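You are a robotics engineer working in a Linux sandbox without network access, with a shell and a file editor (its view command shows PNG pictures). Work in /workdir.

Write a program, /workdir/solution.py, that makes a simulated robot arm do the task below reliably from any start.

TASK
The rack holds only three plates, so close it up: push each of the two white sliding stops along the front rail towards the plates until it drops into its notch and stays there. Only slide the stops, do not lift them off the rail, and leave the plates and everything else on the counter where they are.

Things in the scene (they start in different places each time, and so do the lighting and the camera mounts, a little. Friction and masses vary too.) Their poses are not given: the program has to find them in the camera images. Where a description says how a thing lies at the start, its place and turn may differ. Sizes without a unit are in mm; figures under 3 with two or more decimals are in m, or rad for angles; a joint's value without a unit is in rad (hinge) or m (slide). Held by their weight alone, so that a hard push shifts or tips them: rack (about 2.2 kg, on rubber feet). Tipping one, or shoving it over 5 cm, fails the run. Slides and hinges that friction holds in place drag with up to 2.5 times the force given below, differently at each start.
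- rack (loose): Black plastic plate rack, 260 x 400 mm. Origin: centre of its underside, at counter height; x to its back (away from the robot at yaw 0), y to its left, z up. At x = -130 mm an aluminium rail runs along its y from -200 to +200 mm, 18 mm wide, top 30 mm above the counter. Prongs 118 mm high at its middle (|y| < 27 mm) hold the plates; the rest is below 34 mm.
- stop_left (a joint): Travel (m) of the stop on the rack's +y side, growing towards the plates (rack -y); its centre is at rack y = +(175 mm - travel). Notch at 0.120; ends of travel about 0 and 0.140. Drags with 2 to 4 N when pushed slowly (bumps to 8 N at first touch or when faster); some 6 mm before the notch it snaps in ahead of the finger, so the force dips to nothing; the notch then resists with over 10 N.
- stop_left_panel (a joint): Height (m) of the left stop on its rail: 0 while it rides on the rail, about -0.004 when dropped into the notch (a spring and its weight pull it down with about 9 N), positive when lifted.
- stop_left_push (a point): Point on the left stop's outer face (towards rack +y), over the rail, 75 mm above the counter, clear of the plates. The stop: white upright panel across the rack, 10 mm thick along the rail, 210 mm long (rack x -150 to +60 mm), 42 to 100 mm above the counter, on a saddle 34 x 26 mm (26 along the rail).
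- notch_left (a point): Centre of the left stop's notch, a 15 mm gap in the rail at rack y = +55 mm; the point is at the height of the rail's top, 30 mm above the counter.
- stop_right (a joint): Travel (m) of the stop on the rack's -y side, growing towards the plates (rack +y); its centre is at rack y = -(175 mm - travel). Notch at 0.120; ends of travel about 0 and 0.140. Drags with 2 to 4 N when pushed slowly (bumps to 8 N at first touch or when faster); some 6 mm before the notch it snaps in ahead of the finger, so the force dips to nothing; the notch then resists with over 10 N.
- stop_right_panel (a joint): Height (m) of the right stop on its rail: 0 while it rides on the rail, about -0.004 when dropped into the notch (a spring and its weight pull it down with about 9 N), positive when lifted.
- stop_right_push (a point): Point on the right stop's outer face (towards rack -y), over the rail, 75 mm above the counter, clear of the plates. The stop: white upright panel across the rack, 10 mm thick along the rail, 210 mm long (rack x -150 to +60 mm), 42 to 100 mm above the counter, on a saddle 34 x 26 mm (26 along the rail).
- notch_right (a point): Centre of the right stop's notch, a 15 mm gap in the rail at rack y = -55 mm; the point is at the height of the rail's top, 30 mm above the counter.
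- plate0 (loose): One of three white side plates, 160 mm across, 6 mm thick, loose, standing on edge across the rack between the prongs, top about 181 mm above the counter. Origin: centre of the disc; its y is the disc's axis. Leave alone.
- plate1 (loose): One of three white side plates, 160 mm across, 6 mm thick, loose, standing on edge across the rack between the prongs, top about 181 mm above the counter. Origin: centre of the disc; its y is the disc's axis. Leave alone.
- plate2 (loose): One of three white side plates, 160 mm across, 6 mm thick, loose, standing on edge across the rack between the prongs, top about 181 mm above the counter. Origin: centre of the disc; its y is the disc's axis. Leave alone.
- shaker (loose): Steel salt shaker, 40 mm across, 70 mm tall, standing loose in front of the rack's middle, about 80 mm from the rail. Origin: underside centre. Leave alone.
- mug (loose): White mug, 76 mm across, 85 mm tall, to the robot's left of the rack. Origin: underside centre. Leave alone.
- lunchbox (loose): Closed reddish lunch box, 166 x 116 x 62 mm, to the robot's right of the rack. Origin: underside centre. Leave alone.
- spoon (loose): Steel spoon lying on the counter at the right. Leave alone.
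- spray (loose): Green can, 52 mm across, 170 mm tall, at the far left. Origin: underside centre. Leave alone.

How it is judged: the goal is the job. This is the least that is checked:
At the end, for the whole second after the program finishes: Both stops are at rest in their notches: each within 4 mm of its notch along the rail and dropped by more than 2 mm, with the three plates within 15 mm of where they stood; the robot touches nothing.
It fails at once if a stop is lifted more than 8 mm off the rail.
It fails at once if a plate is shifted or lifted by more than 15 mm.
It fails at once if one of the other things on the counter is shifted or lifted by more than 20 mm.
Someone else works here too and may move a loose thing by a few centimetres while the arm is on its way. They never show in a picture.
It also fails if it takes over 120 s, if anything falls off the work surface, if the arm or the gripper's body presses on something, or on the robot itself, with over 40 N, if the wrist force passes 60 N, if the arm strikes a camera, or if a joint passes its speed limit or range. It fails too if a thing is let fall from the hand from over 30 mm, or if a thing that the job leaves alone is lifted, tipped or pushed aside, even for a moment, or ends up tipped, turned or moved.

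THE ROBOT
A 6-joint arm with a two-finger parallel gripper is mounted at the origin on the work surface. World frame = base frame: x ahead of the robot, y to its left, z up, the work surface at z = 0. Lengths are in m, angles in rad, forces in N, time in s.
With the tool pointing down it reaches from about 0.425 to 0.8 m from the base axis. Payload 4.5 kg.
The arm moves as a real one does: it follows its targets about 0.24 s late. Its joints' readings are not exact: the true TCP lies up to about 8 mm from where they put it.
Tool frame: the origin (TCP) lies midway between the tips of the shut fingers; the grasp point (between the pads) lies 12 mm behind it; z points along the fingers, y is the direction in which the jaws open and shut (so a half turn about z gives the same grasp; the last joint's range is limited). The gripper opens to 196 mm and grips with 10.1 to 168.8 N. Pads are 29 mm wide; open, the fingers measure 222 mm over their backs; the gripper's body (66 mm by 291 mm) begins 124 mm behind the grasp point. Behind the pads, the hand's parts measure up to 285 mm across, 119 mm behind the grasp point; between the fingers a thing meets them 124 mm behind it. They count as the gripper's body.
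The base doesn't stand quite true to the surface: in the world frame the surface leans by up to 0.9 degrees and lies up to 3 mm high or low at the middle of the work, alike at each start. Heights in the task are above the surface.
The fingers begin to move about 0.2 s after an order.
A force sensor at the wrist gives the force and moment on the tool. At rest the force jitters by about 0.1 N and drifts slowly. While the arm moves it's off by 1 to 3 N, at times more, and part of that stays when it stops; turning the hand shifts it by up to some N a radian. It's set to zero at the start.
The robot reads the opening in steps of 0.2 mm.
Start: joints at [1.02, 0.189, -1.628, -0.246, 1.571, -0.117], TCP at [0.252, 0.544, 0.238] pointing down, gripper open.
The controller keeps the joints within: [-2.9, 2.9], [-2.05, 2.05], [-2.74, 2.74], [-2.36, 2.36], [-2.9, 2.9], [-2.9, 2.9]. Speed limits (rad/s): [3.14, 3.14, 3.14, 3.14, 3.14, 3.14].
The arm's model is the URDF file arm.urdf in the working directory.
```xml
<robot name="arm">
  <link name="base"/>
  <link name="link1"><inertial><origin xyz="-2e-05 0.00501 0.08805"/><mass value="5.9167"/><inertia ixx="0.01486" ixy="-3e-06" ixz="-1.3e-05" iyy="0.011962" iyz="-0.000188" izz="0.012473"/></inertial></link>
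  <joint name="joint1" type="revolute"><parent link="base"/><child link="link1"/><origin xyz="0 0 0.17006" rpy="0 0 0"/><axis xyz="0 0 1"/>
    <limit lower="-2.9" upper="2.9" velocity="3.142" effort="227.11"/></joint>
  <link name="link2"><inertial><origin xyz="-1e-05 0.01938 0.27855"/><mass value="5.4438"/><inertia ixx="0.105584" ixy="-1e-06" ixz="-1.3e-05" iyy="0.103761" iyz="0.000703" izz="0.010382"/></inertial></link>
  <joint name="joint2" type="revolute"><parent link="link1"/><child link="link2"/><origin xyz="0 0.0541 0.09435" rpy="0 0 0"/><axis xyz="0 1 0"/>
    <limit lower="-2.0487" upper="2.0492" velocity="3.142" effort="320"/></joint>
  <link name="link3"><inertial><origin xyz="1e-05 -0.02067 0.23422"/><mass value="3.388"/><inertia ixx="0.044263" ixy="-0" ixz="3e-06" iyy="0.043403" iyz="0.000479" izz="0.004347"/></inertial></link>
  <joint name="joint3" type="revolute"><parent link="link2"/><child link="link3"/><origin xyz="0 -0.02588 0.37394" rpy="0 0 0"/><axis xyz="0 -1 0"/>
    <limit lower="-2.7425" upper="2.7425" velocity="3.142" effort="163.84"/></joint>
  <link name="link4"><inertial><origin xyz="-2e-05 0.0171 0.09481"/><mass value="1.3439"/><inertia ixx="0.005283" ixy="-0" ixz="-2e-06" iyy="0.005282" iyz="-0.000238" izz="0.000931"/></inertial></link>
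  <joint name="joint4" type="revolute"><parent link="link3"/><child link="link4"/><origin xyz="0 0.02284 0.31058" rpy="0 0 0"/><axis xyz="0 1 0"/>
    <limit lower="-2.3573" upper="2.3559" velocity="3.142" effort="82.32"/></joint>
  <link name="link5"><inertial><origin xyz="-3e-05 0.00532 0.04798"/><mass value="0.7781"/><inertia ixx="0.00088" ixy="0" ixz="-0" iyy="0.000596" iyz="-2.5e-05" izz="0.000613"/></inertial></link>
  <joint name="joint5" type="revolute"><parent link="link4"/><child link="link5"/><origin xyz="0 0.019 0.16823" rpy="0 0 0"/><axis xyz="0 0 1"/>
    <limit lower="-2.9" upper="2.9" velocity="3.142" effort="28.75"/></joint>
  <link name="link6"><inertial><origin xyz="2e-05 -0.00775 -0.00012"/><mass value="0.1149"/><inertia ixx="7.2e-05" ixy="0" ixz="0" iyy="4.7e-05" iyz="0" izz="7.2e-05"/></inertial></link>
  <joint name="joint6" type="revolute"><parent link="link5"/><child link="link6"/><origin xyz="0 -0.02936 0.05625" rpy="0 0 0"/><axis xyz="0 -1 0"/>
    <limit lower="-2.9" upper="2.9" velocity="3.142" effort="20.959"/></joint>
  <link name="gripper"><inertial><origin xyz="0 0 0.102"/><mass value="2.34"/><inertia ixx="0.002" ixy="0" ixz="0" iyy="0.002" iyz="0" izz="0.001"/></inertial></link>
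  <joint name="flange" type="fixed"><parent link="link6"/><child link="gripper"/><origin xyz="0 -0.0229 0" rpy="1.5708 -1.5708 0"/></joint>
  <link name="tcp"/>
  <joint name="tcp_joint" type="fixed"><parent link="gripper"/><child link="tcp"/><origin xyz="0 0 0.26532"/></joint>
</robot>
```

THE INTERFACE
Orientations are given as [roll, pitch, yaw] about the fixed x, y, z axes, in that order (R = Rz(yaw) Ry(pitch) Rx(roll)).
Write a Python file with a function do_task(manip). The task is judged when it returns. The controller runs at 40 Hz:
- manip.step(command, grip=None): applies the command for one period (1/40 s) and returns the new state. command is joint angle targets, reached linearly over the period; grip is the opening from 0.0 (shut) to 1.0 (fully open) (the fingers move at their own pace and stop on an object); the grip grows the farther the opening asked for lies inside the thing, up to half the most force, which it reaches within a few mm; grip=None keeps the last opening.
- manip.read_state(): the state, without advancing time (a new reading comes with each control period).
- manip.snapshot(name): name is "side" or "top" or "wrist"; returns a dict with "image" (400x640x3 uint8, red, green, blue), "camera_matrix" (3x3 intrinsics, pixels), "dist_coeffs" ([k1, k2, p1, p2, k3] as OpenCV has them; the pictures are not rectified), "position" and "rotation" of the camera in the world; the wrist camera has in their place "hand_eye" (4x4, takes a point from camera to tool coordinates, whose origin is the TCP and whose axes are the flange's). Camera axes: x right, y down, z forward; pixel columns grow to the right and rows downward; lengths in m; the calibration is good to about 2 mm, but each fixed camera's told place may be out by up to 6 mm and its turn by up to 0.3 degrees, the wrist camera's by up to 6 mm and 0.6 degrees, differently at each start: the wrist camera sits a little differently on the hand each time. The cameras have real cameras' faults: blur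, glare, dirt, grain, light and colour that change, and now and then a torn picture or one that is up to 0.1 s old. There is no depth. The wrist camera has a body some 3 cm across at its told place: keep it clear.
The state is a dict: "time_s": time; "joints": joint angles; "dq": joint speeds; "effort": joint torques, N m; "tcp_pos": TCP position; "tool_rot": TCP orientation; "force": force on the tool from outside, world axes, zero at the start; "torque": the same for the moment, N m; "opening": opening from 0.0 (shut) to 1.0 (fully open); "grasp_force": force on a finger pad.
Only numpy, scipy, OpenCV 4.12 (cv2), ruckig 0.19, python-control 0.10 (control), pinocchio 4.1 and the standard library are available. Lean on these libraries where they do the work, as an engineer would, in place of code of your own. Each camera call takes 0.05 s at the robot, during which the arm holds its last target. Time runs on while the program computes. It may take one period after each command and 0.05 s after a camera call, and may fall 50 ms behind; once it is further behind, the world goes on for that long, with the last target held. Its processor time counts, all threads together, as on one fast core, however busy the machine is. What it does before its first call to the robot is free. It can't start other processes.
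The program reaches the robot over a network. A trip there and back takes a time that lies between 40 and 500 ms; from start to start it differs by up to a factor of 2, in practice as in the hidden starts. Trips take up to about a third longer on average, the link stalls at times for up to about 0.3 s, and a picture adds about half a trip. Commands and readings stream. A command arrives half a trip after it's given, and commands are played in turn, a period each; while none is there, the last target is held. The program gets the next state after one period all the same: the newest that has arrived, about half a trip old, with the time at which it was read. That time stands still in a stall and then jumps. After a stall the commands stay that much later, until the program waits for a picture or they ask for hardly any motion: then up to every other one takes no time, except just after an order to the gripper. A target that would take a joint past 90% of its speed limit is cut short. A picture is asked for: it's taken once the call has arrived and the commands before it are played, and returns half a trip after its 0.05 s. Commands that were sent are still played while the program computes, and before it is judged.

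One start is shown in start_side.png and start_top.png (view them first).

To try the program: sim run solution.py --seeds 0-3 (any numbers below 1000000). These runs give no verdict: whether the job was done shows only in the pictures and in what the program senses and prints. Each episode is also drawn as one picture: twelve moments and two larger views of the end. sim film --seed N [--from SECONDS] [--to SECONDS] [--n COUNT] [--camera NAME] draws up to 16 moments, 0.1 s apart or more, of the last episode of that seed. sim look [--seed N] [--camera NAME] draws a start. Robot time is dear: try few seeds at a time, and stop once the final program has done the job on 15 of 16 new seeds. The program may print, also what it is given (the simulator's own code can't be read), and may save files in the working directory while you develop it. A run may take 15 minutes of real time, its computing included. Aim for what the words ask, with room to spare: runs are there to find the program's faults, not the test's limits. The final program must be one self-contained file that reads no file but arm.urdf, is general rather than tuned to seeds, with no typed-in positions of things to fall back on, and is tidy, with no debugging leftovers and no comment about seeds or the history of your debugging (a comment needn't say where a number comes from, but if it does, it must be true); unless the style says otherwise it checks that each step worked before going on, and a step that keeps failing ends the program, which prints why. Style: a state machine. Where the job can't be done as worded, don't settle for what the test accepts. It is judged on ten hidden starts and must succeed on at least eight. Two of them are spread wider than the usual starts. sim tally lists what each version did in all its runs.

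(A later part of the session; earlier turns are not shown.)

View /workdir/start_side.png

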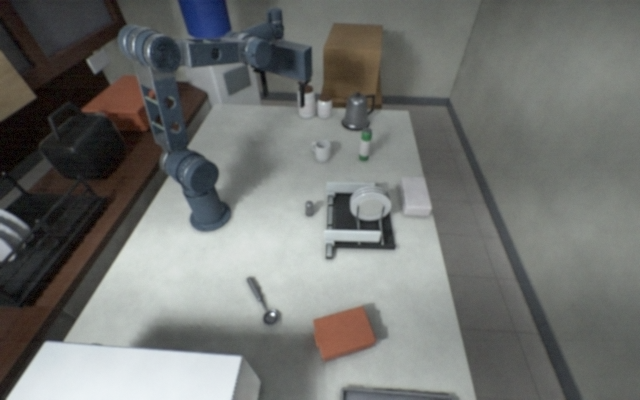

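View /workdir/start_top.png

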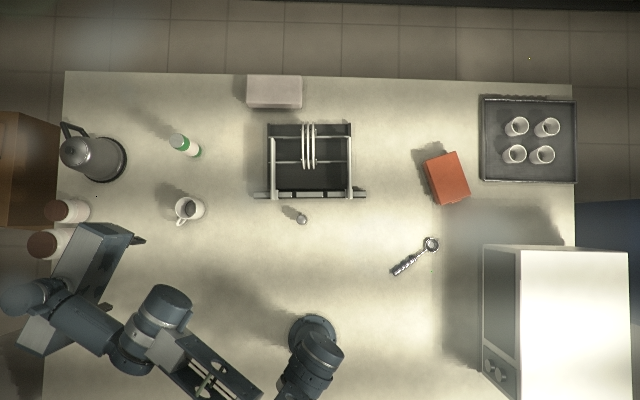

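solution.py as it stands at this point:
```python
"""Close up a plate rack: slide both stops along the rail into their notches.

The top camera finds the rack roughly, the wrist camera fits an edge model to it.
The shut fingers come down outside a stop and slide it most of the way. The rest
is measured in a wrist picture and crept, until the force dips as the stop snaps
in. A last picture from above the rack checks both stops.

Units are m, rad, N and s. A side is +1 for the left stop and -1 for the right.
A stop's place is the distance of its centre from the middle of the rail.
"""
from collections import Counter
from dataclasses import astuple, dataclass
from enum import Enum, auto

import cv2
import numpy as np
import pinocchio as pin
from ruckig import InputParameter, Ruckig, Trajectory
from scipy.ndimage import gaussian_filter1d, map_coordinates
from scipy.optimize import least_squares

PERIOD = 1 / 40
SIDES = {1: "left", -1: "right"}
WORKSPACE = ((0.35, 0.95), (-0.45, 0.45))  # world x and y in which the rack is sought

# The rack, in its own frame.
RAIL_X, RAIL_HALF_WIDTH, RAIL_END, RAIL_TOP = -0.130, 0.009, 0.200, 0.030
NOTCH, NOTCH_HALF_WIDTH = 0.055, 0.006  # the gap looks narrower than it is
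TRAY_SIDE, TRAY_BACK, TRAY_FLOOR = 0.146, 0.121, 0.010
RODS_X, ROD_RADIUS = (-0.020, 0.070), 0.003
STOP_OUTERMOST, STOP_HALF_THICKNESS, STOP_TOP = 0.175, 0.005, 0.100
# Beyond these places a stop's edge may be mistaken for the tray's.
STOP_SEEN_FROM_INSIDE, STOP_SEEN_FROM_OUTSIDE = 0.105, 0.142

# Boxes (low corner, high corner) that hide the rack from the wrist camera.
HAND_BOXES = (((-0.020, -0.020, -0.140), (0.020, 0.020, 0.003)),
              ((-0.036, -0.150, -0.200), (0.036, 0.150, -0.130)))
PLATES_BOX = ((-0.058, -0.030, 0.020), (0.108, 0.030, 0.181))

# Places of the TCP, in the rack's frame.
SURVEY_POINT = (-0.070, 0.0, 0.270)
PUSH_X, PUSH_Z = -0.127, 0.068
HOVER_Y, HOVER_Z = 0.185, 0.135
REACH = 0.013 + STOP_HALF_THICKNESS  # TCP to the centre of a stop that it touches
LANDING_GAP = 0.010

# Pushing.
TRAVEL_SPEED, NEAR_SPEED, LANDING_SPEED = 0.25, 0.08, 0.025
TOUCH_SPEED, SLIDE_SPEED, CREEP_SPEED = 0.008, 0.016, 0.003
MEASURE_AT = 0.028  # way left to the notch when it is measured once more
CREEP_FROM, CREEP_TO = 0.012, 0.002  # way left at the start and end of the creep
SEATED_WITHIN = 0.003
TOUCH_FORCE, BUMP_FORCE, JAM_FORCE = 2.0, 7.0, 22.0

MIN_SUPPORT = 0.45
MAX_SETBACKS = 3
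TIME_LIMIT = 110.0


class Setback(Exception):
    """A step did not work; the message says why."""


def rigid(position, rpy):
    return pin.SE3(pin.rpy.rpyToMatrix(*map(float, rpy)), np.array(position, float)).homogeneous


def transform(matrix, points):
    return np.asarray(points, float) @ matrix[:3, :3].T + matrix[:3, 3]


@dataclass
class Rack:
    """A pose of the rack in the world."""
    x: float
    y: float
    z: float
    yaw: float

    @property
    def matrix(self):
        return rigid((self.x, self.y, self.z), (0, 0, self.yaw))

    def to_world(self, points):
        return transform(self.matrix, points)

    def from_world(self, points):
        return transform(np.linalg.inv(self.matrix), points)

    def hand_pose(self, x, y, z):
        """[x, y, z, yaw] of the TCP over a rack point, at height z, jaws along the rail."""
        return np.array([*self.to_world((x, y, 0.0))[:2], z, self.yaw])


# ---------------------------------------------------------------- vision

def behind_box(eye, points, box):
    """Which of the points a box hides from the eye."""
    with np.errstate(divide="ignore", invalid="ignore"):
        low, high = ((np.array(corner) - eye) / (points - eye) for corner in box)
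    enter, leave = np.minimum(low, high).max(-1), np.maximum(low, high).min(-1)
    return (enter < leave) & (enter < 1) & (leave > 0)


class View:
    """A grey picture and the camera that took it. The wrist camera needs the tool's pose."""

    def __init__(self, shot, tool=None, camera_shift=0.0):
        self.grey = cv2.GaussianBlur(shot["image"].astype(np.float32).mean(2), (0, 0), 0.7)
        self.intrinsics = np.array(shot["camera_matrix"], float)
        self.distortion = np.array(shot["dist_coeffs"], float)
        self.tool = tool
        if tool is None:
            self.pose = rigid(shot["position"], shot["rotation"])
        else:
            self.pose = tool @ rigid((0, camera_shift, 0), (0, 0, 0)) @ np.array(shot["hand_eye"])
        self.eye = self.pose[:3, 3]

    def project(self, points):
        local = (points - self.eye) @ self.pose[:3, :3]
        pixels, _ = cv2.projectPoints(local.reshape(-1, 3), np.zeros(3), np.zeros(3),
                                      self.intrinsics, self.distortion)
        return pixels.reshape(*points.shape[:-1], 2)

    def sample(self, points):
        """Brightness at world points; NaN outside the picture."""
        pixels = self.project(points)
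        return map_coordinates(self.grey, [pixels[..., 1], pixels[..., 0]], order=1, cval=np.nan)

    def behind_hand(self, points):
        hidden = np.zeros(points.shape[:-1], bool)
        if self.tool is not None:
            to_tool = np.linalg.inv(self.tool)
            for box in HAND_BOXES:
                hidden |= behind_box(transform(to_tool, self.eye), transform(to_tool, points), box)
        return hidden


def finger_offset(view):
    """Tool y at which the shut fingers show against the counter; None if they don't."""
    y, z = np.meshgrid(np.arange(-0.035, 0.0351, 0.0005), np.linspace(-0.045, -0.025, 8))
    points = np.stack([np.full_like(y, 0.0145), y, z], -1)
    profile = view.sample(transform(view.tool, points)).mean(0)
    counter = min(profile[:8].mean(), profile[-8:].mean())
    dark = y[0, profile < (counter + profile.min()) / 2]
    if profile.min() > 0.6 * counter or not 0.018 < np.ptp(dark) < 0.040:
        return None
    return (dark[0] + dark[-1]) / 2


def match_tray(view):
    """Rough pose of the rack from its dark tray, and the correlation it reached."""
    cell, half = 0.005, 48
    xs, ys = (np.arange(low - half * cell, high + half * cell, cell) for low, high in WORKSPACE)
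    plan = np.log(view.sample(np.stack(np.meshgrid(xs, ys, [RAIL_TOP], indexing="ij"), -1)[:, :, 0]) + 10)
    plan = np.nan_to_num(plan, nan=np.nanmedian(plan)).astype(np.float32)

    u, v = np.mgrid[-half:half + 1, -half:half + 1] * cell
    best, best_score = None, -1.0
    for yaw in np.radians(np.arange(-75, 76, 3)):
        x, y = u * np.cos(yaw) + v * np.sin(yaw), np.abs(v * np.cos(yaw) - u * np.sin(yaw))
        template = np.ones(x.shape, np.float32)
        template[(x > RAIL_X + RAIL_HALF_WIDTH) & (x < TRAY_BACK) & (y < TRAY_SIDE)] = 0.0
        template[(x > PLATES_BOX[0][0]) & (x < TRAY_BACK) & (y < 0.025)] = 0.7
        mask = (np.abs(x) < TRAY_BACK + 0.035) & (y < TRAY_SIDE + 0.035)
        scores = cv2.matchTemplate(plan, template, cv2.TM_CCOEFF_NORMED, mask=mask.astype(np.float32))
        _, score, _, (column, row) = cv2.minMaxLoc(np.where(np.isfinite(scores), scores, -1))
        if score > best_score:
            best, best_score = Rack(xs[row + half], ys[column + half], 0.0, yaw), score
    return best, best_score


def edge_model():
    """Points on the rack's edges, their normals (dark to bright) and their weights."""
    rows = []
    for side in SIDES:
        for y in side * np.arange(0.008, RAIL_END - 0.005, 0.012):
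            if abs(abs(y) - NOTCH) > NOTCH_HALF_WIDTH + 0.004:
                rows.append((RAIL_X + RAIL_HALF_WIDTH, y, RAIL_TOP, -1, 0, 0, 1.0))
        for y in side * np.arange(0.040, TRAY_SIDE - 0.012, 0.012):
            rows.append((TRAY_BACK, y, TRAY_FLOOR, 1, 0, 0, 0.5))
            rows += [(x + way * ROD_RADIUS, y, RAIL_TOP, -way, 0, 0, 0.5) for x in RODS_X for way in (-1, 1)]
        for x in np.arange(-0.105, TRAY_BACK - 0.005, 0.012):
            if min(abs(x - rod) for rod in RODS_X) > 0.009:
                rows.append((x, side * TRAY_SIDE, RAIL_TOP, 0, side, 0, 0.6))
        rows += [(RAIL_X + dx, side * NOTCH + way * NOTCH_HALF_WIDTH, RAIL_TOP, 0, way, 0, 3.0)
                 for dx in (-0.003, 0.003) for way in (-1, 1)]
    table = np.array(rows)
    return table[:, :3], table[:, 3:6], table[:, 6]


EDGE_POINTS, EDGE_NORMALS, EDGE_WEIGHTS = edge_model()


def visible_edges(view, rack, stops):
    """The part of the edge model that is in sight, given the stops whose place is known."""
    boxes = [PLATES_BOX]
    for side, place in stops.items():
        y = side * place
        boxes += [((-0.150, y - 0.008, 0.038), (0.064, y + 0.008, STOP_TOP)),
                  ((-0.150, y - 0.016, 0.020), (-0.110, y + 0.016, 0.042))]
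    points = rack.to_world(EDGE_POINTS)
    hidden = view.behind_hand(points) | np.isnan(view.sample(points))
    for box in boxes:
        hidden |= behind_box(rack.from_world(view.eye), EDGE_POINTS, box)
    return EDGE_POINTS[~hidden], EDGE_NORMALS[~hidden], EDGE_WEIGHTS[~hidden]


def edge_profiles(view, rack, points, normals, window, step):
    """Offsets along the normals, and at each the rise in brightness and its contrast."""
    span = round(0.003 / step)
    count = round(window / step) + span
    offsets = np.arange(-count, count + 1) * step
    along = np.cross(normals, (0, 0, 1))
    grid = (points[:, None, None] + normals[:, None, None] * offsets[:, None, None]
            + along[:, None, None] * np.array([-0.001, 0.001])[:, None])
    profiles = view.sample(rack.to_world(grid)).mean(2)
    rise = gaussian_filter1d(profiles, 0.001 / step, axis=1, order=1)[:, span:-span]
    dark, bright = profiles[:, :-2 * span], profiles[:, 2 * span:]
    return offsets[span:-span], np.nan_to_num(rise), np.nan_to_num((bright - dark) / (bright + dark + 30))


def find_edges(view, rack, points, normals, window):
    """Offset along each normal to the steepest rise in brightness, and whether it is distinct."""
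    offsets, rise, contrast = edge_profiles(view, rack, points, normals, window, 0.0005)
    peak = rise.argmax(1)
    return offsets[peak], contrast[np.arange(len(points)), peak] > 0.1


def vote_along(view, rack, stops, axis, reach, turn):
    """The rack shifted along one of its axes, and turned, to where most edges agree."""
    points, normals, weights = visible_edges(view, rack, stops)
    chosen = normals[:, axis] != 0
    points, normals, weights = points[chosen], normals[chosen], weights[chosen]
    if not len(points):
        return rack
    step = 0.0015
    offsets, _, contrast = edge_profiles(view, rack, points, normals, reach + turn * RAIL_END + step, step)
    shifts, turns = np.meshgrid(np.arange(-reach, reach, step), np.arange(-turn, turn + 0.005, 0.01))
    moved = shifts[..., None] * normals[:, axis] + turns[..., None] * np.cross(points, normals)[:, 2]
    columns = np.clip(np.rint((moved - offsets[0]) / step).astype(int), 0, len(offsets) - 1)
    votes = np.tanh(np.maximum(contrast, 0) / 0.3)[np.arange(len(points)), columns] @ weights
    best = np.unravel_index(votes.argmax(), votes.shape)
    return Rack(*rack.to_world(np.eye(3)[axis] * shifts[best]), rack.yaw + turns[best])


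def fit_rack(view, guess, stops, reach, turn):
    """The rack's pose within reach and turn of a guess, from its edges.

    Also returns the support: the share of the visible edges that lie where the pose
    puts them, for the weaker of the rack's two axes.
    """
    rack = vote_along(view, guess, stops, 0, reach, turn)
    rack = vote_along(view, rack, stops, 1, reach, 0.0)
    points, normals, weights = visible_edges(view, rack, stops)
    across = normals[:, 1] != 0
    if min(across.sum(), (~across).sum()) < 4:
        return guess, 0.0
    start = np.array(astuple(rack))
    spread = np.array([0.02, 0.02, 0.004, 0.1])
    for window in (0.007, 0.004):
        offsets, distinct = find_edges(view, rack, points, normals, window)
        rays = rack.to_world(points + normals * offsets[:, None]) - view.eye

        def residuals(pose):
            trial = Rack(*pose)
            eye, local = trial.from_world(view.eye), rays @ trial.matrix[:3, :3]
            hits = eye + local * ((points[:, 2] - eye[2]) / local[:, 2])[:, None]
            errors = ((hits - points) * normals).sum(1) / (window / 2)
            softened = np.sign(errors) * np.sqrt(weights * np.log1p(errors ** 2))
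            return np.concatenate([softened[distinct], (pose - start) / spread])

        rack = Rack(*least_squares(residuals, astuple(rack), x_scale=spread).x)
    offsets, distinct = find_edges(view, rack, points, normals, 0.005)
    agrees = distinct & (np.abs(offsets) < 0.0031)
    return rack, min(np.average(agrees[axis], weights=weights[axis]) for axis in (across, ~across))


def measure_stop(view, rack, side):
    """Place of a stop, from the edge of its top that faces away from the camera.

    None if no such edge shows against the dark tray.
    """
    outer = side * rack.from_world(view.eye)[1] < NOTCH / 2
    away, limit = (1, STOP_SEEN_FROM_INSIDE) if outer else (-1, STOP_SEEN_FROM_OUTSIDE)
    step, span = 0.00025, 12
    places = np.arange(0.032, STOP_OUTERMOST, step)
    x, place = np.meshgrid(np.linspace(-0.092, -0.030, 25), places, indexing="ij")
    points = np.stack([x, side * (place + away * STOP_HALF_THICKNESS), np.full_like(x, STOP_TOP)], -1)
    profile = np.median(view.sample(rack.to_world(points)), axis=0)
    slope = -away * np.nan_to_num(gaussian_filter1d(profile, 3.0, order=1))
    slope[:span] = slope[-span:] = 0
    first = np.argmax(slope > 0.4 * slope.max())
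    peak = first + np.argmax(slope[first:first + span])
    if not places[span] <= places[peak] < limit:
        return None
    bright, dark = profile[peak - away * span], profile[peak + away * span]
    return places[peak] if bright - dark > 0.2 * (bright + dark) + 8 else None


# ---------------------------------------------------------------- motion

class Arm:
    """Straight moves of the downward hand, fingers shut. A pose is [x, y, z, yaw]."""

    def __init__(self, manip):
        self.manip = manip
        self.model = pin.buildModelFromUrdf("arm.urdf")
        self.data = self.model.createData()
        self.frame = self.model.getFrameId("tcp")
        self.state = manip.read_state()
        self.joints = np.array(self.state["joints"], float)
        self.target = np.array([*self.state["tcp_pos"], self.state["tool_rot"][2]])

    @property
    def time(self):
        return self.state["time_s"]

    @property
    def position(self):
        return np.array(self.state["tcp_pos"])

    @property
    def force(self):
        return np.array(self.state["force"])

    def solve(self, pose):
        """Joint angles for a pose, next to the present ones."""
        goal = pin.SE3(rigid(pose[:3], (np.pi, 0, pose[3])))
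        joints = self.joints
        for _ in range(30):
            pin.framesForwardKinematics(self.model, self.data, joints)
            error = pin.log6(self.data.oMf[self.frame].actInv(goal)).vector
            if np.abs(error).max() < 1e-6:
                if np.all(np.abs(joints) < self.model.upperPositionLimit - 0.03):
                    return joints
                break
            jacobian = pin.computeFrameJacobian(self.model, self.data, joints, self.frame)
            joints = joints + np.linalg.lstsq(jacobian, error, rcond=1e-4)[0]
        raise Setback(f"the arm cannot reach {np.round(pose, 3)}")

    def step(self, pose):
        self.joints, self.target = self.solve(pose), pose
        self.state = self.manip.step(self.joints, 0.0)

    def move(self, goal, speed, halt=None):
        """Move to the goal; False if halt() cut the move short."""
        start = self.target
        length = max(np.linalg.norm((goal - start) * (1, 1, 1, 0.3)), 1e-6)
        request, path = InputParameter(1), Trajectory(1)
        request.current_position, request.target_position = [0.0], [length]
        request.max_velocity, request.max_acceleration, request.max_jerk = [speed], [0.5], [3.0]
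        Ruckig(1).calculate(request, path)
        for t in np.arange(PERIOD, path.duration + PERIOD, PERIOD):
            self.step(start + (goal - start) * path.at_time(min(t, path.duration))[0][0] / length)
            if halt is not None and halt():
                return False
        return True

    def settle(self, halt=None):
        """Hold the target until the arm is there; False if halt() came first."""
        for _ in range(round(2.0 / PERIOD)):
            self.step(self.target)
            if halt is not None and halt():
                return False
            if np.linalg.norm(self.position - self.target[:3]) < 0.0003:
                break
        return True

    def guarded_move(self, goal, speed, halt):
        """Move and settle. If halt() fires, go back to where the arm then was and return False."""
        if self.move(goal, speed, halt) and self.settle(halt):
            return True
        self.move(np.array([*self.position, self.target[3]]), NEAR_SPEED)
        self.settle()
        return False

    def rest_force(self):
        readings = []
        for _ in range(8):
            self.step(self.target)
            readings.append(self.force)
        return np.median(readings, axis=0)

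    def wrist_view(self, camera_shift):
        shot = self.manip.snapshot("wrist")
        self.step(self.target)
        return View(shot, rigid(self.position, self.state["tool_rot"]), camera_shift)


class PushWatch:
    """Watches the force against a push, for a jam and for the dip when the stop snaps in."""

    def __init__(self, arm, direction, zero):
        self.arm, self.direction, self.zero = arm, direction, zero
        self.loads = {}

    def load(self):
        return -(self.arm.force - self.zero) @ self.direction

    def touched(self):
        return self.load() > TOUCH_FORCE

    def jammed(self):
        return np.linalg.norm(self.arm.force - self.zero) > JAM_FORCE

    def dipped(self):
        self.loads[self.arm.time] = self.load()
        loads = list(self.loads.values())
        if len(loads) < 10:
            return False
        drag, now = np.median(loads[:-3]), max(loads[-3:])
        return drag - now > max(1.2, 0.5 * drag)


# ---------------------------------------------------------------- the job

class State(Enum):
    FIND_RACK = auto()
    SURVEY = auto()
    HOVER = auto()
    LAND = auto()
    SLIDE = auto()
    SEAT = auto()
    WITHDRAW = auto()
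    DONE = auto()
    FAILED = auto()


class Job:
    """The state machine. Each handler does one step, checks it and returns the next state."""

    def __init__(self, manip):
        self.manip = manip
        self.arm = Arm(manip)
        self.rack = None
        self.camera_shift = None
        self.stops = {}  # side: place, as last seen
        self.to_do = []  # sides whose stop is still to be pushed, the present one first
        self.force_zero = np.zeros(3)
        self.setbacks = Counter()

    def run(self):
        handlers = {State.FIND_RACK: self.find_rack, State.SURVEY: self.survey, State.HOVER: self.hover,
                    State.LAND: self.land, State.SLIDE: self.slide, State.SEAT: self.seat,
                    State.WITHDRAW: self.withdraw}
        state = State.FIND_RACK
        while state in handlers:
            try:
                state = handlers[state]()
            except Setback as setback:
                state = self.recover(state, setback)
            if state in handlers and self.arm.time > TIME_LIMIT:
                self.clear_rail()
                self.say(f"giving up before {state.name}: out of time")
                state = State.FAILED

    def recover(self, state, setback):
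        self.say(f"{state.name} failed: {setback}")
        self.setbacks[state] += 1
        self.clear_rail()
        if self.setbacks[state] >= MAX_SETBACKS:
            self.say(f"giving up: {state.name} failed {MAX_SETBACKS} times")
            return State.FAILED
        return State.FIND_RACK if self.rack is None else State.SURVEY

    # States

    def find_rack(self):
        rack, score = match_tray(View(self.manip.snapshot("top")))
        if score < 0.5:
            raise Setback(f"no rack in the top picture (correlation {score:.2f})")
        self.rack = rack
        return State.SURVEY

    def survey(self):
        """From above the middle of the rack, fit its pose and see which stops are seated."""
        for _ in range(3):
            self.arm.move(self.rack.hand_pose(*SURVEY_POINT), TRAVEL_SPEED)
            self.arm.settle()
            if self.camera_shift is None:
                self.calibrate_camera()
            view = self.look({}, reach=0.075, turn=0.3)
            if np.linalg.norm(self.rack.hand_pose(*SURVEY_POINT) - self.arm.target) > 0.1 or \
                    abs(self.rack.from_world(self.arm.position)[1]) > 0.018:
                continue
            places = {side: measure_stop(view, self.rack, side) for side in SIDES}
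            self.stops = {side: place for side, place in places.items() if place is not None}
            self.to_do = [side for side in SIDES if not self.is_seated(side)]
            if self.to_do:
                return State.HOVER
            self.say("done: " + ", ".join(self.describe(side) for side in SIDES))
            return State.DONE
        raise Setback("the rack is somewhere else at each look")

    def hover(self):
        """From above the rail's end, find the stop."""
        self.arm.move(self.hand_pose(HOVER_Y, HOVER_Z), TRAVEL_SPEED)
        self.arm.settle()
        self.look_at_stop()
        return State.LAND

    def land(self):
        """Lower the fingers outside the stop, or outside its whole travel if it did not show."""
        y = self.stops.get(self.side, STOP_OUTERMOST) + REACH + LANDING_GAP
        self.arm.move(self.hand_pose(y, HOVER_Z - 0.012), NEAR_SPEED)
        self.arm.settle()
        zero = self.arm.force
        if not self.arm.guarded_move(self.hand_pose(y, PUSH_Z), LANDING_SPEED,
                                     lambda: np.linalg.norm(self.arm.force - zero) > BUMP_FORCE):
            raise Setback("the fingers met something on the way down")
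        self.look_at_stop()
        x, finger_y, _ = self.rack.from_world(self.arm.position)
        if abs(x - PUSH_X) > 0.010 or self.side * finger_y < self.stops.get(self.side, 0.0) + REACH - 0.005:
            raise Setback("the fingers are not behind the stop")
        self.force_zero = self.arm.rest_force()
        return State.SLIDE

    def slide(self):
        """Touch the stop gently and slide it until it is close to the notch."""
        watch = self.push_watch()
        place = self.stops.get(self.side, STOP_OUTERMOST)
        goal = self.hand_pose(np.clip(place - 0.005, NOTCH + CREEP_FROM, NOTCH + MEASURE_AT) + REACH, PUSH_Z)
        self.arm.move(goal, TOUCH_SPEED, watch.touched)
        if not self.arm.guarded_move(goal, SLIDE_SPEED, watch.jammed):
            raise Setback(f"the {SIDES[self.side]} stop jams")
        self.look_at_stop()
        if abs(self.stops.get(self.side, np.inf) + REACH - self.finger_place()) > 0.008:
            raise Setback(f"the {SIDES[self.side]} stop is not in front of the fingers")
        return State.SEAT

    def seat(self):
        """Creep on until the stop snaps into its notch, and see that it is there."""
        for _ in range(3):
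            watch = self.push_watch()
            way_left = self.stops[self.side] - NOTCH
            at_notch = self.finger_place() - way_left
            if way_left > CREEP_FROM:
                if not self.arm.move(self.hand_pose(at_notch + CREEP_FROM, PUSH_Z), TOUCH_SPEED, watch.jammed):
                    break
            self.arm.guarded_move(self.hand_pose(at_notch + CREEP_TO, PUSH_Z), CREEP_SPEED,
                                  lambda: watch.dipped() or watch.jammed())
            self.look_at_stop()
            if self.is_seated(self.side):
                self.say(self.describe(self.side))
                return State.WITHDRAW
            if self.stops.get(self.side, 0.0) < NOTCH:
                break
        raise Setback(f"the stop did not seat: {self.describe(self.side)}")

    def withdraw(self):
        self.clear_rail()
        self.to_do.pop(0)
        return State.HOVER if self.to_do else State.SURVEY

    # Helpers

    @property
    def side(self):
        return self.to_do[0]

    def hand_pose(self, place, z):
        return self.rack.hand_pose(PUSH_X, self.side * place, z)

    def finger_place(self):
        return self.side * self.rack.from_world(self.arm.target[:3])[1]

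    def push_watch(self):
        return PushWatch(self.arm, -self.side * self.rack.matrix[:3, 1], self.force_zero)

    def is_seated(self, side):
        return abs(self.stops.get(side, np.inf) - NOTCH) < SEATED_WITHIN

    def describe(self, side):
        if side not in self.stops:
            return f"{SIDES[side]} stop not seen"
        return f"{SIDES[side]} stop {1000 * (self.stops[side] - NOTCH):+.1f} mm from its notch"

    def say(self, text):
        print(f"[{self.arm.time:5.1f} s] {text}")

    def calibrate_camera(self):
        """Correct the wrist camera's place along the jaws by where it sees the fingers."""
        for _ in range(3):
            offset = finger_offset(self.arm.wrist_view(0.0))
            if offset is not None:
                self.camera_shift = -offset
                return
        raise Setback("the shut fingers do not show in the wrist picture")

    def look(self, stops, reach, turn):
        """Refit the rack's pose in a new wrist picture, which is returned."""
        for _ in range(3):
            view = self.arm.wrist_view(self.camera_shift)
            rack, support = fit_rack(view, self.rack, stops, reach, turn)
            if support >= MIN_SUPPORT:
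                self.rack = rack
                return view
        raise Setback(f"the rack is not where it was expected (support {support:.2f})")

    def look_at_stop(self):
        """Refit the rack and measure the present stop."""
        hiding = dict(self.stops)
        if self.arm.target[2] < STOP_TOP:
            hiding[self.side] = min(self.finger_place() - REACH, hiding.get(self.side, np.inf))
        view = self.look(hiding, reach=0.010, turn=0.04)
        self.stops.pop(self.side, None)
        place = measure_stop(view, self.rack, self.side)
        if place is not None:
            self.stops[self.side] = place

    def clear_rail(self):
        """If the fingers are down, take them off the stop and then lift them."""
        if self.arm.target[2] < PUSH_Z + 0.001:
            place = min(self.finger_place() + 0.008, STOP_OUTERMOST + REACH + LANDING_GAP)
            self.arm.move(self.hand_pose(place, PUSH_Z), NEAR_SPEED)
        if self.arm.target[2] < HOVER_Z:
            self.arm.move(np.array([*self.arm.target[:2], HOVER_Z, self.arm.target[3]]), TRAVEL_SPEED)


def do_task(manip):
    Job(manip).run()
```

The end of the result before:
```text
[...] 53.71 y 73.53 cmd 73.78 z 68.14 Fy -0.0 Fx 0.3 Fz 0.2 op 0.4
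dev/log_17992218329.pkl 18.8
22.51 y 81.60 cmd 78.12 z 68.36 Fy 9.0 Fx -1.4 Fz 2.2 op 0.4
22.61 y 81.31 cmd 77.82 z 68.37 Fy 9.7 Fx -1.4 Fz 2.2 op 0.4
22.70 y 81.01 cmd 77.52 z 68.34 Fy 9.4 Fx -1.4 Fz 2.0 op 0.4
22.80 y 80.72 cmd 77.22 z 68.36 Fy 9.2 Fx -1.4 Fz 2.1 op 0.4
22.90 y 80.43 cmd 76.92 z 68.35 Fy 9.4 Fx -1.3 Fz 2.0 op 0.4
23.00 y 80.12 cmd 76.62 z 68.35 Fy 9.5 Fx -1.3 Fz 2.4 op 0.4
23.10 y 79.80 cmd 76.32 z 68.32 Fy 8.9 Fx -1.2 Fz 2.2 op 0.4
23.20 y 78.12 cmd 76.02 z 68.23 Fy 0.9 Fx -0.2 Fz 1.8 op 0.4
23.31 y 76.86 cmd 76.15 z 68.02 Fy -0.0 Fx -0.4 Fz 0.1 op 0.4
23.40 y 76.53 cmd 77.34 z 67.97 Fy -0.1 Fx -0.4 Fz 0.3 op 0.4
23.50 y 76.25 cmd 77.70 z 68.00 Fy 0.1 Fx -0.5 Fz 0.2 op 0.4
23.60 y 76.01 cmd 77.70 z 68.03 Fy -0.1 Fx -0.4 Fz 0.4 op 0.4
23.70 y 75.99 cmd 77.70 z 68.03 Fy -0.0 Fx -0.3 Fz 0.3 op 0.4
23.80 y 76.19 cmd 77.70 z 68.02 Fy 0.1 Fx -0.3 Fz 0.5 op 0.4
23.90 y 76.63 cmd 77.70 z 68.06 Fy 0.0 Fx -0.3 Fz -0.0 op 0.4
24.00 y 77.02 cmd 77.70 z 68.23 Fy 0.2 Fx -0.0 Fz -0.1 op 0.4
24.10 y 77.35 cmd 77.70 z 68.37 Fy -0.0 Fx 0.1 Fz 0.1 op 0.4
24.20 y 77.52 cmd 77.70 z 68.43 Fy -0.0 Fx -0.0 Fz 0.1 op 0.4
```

```bash
cd /workdir; python3 - <<'E'
s=open('solution.py').read()
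def cut(a,b,new):
    global s
    i=s.index(a);j=s.index(b,i);s=s[:i]+new+s[j:]
cut('The top camera finds','Units are','''The top camera finds the rack roughly, the wrist camera fits an edge model to it.
The shut fingers come down outside a stop, slide it most of the way and then creep
on, through the dip in the force as it snaps in, until the notch pushes back.
A last picture from above the rack checks both stops.

''')
cut('# Pushing.','MIN_SUPPORT','''AT_NOTCH = NOTCH + REACH  # place of the TCP when it touches a seated stop

# Speeds and forces.
TRAVEL_SPEED, NEAR_SPEED, LANDING_SPEED = 0.25, 0.08, 0.025
TOUCH_SPEED, SLIDE_SPEED, SNAP_SPEED, SEAT_SPEED = 0.008, 0.014, 0.003, 0.0012
TOUCH_FORCE, BUMP_FORCE, JAM_FORCE = 1.3, 7.0, 22.0
USUAL_DRAG = 5.0  # assumed until a stop's own drag has been felt
PRESS_DOWN = 1.5  # keeps the fingers' friction from holding the stop up
GIVE_RATE, GIVE_LIMIT = 0.00008, 0.006  # m/s per N across the push; m in all

SEATED_WITHIN = 0.0045  # as seen in a picture
''')
s=s.replace('LANDING_GAP = 0.010\n\nAT_NOTCH','LANDING_GAP = 0.010\nAT_NOTCH')
cut('def measure_stop','# ------','''def measure_stop(view, rack, side):
    """Place of a stop, from the outline of its rounded top on the side away from the camera.

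    None if no such outline shows against the dark tray.
    """
    from_inside = side * rack.from_world(view.eye)[1] < NOTCH / 2
    away, limit = (1, STOP_SEEN_FROM_INSIDE) if from_inside else (-1, STOP_SEEN_FROM_OUTSIDE)
    places = np.arange(0.032, STOP_OUTERMOST, 0.00025)
    x, place = np.meshgrid(np.linspace(-0.092, -0.030, 25), places, indexing="ij")
    points = np.stack([x, side * (place + away * STOP_HALF_THICKNESS),
                       np.full_like(x, STOP_TOP - STOP_HALF_THICKNESS)], -1)
    profile = np.median(view.sample(rack.to_world(points)), axis=0)
    span = 16
    bright, dark = (np.roll(profile, way * span) for way in (away, -away))
    rise = np.nan_to_num(bright - dark)
    rise[:span] = rise[-span:] = 0
    first = np.argmax(rise > 0.45 * rise.max())
    middle = first + np.argmax(rise[first:first + 2 * span])
    if rise[middle] < 0.2 * (bright[middle] + dark[middle]) + 8:
        return None
    flank = (middle + away * np.arange(span, -span - 1, -1))
    outline = flank[np.argmax(profile[flank] > dark[middle] + 0.25 * rise[middle])]
    return places[outline] if places[outline] < limit else None


''')
cut('    def settle','    def rest_force','''    def settle(self, halt=None):
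        """Hold the target until the arm is there; False if halt() came first."""
        for _ in range(round(2.0 / PERIOD)):
            self.step(self.target)
            if halt is not None and halt():
                return False
            if np.linalg.norm(self.position - self.target[:3]) < 0.0005:
                break
        return True

''')
cut('class PushWatch','# ------','''class Push:
    """One push on a stop: steady along the rail, giving way to forces across it."""

    def __init__(self, arm, rack, side):
        self.arm, self.rack, self.side = arm, rack, side
        self.zero = arm.rest_force()
        self.given = np.zeros(3)
        self.drags = deque(maxlen=60)
        self.dipped = False

    @property
    def direction(self):
        return -self.side * self.rack.matrix[:3, 1]

    @property
    def load(self):
        """Force of the stop against the push."""
        return -(self.arm.force - self.zero) @ self.direction

    @property
    def drag(self):
        return np.median(self.drags) if len(self.drags) > 10 else USUAL_DRAG

    def place(self, position):
        return self.side * self.rack.from_world(position)[1]

    def touching(self):
        return self.load > TOUCH_FORCE

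    def resisted(self):
        """Whether the notch pushes back; less force is proof of that once the force has dipped."""
        past_notch = AT_NOTCH - self.place(self.arm.position)
        return ((past_notch > -0.004 and self.load > self.drag + 4.0)
                or (past_notch > -0.001 and self.dipped and self.load > self.drag / 2 + 3.0))

    def advance(self, place, speed, until=None, sink=0.0):
        """Push on to a place, sinking with the given slope; True if until() came first."""
        while self.place(self.arm.target[:3]) > place:
            self.step(speed * (self.direction - (0, 0, sink)))
            if until is not None and until():
                return True
        return False

    def step(self, velocity):
        force = self.arm.force - self.zero
        if np.linalg.norm(force) > JAM_FORCE:
            raise Setback(f"the {SIDES[self.side]} stop jams")
        before_notch = self.place(self.arm.position) - AT_NOTCH
        if before_notch > 0.009 and self.touching():
            self.drags.append(self.load)
        elif before_notch < 0.009 and len(self.drags) > 10 and self.load < self.drag / 2:
            self.dipped = True
        given = self.given
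        if self.touching():
            across = force + self.load * self.direction - (0, 0, PRESS_DOWN)
            given = np.clip(given + GIVE_RATE * PERIOD * across, -GIVE_LIMIT, GIVE_LIMIT)
        self.arm.step(self.arm.target + np.append(velocity * PERIOD + given - self.given, 0.0))
        self.given = given


''')
s=s.replace('import Counter','import Counter, deque')
cut('        self.stops = {}  #','        self.setbacks','''        self.stops = {}  # side: place, as last seen
        self.seated = set()  # sides whose stop was felt and seen to be in its notch
        self.side = None
        self.push = None
''')
cut('    def survey','    def hover','''    def survey(self):
        """From above the middle of the rack, fit its pose and check the seated stops."""
        for _ in range(3):
            self.arm.move(self.rack.hand_pose(*SURVEY_POINT), TRAVEL_SPEED)
            self.arm.settle()
            if self.camera_shift is None:
                self.calibrate_camera()
            view = self.look({side: NOTCH for side in self.seated}, reach=0.075, turn=0.3)
            if abs(self.rack.from_world(self.arm.position)[1]) < 0.018:
                break
        else:
            raise Setback("the rack is somewhere else at each look")
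        for side in SIDES:
            self.note_stop(view, side)
        strayed = [side for side in self.seated if not self.looks_seated(side)]
        if strayed:
            self.seated.difference_update(strayed)
            raise Setback(", ".join(map(self.describe, strayed)))
        if len(self.seated) < len(SIDES):
            return State.HOVER
        self.say("done: " + ", ".join(map(self.describe, SIDES)))
        return State.DONE

''')
s=s.replace('''find the stop."""
''','''find the next stop."""
        self.side = next(side for side in SIDES if side not in self.seated)
''')
cut('        if not self.arm.guarded_move(self.hand_pose(y, PUSH_Z)','            raise Setback("the fingers met','''
        def bumped():
            return np.linalg.norm(self.arm.force - zero) > BUMP_FORCE

        if not (self.arm.move(self.hand_pose(y, PUSH_Z), LANDING_SPEED, bumped) and self.arm.settle(bumped)):
''')
cut('        self.force_zero = self.arm.rest','    def say','''        return State.SLIDE

    def slide(self):
        """Touch the stop gently and slide it up to where the notch still shows."""
        self.push = Push(self.arm, self.rack, self.side)
        goal = AT_NOTCH + 0.030
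        self.push.advance(goal, TOUCH_SPEED, self.push.touching)
        self.push.advance(goal, SLIDE_SPEED)
        self.arm.settle()
        self.look_at_stop()
        if not -0.007 < self.finger_place() - REACH - self.stops.get(self.side, np.inf) < LANDING_GAP + 0.007:
            raise Setback(f"the {SIDES[self.side]} stop is not in front of the fingers")
        self.push.rack = self.rack
        return State.SEAT

    def seat(self):
        """Creep on, sinking with the stop as it drops, until the notch pushes back."""
        push = self.push
        push.advance(AT_NOTCH + 0.012, TOUCH_SPEED)
        if not (push.advance(AT_NOTCH + 0.006, SNAP_SPEED, push.resisted)
                or push.advance(AT_NOTCH + 0.002, SNAP_SPEED, push.resisted, sink=0.4)
                or push.advance(AT_NOTCH - 0.008, SEAT_SPEED, push.resisted, sink=0.4)):
            raise Setback(f"the {SIDES[self.side]} notch does not hold its stop")
        return State.WITHDRAW

    def withdraw(self):
        """Let go of the stop and see that it stays in the notch."""
        self.back_off()
        self.arm.settle()
        self.look_at_stop()
        if not self.looks_seated(self.side):
            raise Setback(self.describe(self.side))
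        self.say(f"seated: {self.describe(self.side)}")
        self.seated.add(self.side)
        self.lift()
        return State.HOVER if len(self.seated) < len(SIDES) else State.SURVEY

    # Helpers

    def hand_pose(self, place, z):
        return self.rack.hand_pose(PUSH_X, self.side * place, z)

    def finger_place(self):
        return self.side * self.rack.from_world(self.arm.target[:3])[1]

    def looks_seated(self, side):
        return abs(self.stops.get(side, np.inf) - NOTCH) < SEATED_WITHIN

    def describe(self, side):
        if side not in self.stops:
            return f"{SIDES[side]} stop not seen"
        return f"{SIDES[side]} stop seen {1000 * (self.stops[side] - NOTCH):+.1f} mm from its notch"

''')
cut('        view = self.look(hiding','def do_task','''        self.note_stop(self.look(hiding, reach=0.010, turn=0.04), self.side)

    def note_stop(self, view, side):
        place = measure_stop(view, self.rack, side)
        if place is None:
            self.stops.pop(side, None)
        else:
            self.stops[side] = place

    def back_off(self):
        self.arm.move(self.arm.target - np.append(0.009 * self.push.direction, 0.0), NEAR_SPEED)
        self.push = None

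    def lift(self):
        x, y, z, yaw = self.arm.target
        self.arm.move(np.array([x, y, max(z, HOVER_Z), yaw]), TRAVEL_SPEED)

    def clear_rail(self):
        """Take the fingers off a stop before lifting them, so that they don't drag it up."""
        if self.push is not None:
            self.back_off()
        self.lift()


''')
open('solution.py','w').write(s)
E
cat > dev/t6.py <<'E'
import sys;sys.path.insert(0,'.')
from solution import *
import pickle,glob
for f in sys.argv[1:]:
    L=pickle.load(open(f,'rb'));print(f)
    for F in L['fit']:
        s=L['shots'][F['shot']];v=View(s,F['tool'],F['shift']);r,sup=fit_rack(v,Rack(*F['guess']),F['stops'],F['reach'],F['turn'])
        p=r.from_world(F['tool'][:3,3])*1e3
        sides=[1,-1] if p[2]>200 else [int(np.sign(p[1]))]
        print(f"{F['t']:.1f} {F['state']:9s} sup {sup:.2f} y {p[1]:.1f} z {p[2]:.0f}",[(lambda a:a and round(float(a)*1e3,1))(measure_stop(v,r,k)) for k in sides])
E
python3 dev/t6.py dev/log_*
```

```text
dev/log_17992218329.pkl
5.4 survey    sup 0.86 y 4.2 z 265 [97.8, None]
8.2 look_at_stop sup 1.00 y 182.7 z 129 [95.8]
13.3 look_at_stop sup 1.00 y 126.5 z 63 [95.8]
18.8 look_at_stop sup 1.00 y 103.5 z 64 [86.5]
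24.6 look_at_stop sup 0.93 y 77.5 z 64 [56.8]
26.1 look_at_stop sup 0.93 y 76.1 z 63 [56.5]
30.4 look_at_stop sup 0.62 y -181.2 z 127 [None]
35.1 look_at_stop sup 0.74 y -202.2 z 61 [None]
46.8 look_at_stop sup 1.00 y -104.5 z 61 [88.3]
54.1 look_at_stop sup 0.71 y -74.9 z 63 [56.5]
58.1 survey    sup 0.66 y -0.0 z 264 [57.0, 56.8]
dev/log_17992218994.pkl
5.4 survey    sup 0.92 y 11.0 z 268 [None, None]
8.3 look_at_stop sup 0.86 y 181.3 z 132 [None]
13.3 look_at_stop sup 0.83 y 200.9 z 60 [None]
23.9 look_at_stop sup 0.96 y 106.8 z 67 [91.8]
30.5 look_at_stop sup 0.85 y 77.5 z 70 [57.3]
32.5 look_at_stop sup 0.83 y 76.2 z 70 [57.0]
33.8 look_at_stop sup 0.83 y 75.1 z 70 [57.3]
37.9 survey    sup 0.81 y -0.2 z 269 [56.5, None]
40.9 look_at_stop sup 0.81 y -181.4 z 128 [129.3]
45.9 look_at_stop sup 0.97 y -158.5 z 61 [129.5]
53.5 look_at_stop sup 1.00 y -104.4 z 62 [87.5]
60.4 look_at_stop sup 0.79 y -79.7 z 61 [60.5]
63.0 look_at_stop sup 0.79 y -75.6 z 61 [58.0]
64.9 look_at_stop sup 0.79 y -74.0 z 61 [56.8]
69.0 survey    sup 0.58 y 1.7 z 267 [57.3, 53.0]
72.0 look_at_stop sup 0.95 y -181.6 z 127 [56.8]
77.8 look_at_stop sup 1.00 y -91.9 z 60 [57.0]
80.1 look_at_stop sup 0.85 y -85.3 z 61 [56.8]
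84.2 survey    sup 0.58 y 1.0 z 267 [57.3, 53.0]
87.2 look_at_stop sup 0.95 y -181.3 z 127 [56.5]
93.1 look_at_stop sup 1.00 y -91.9 z 60 [57.0]
95.4 look_at_stop sup 0.85 y -85.6 z 60 [57.0]
99.5 survey    sup 0.58 y 1.2 z 266 [57.3, 53.3]
102.4 look_at_stop sup 0.95 y -181.7 z 127 [56.8]
108.2 look_at_stop sup 1.00 y -91.5 z 60 [57.0]
110.5 look_at_stop sup 0.85 y -85.4 z 60 [56.8]
```

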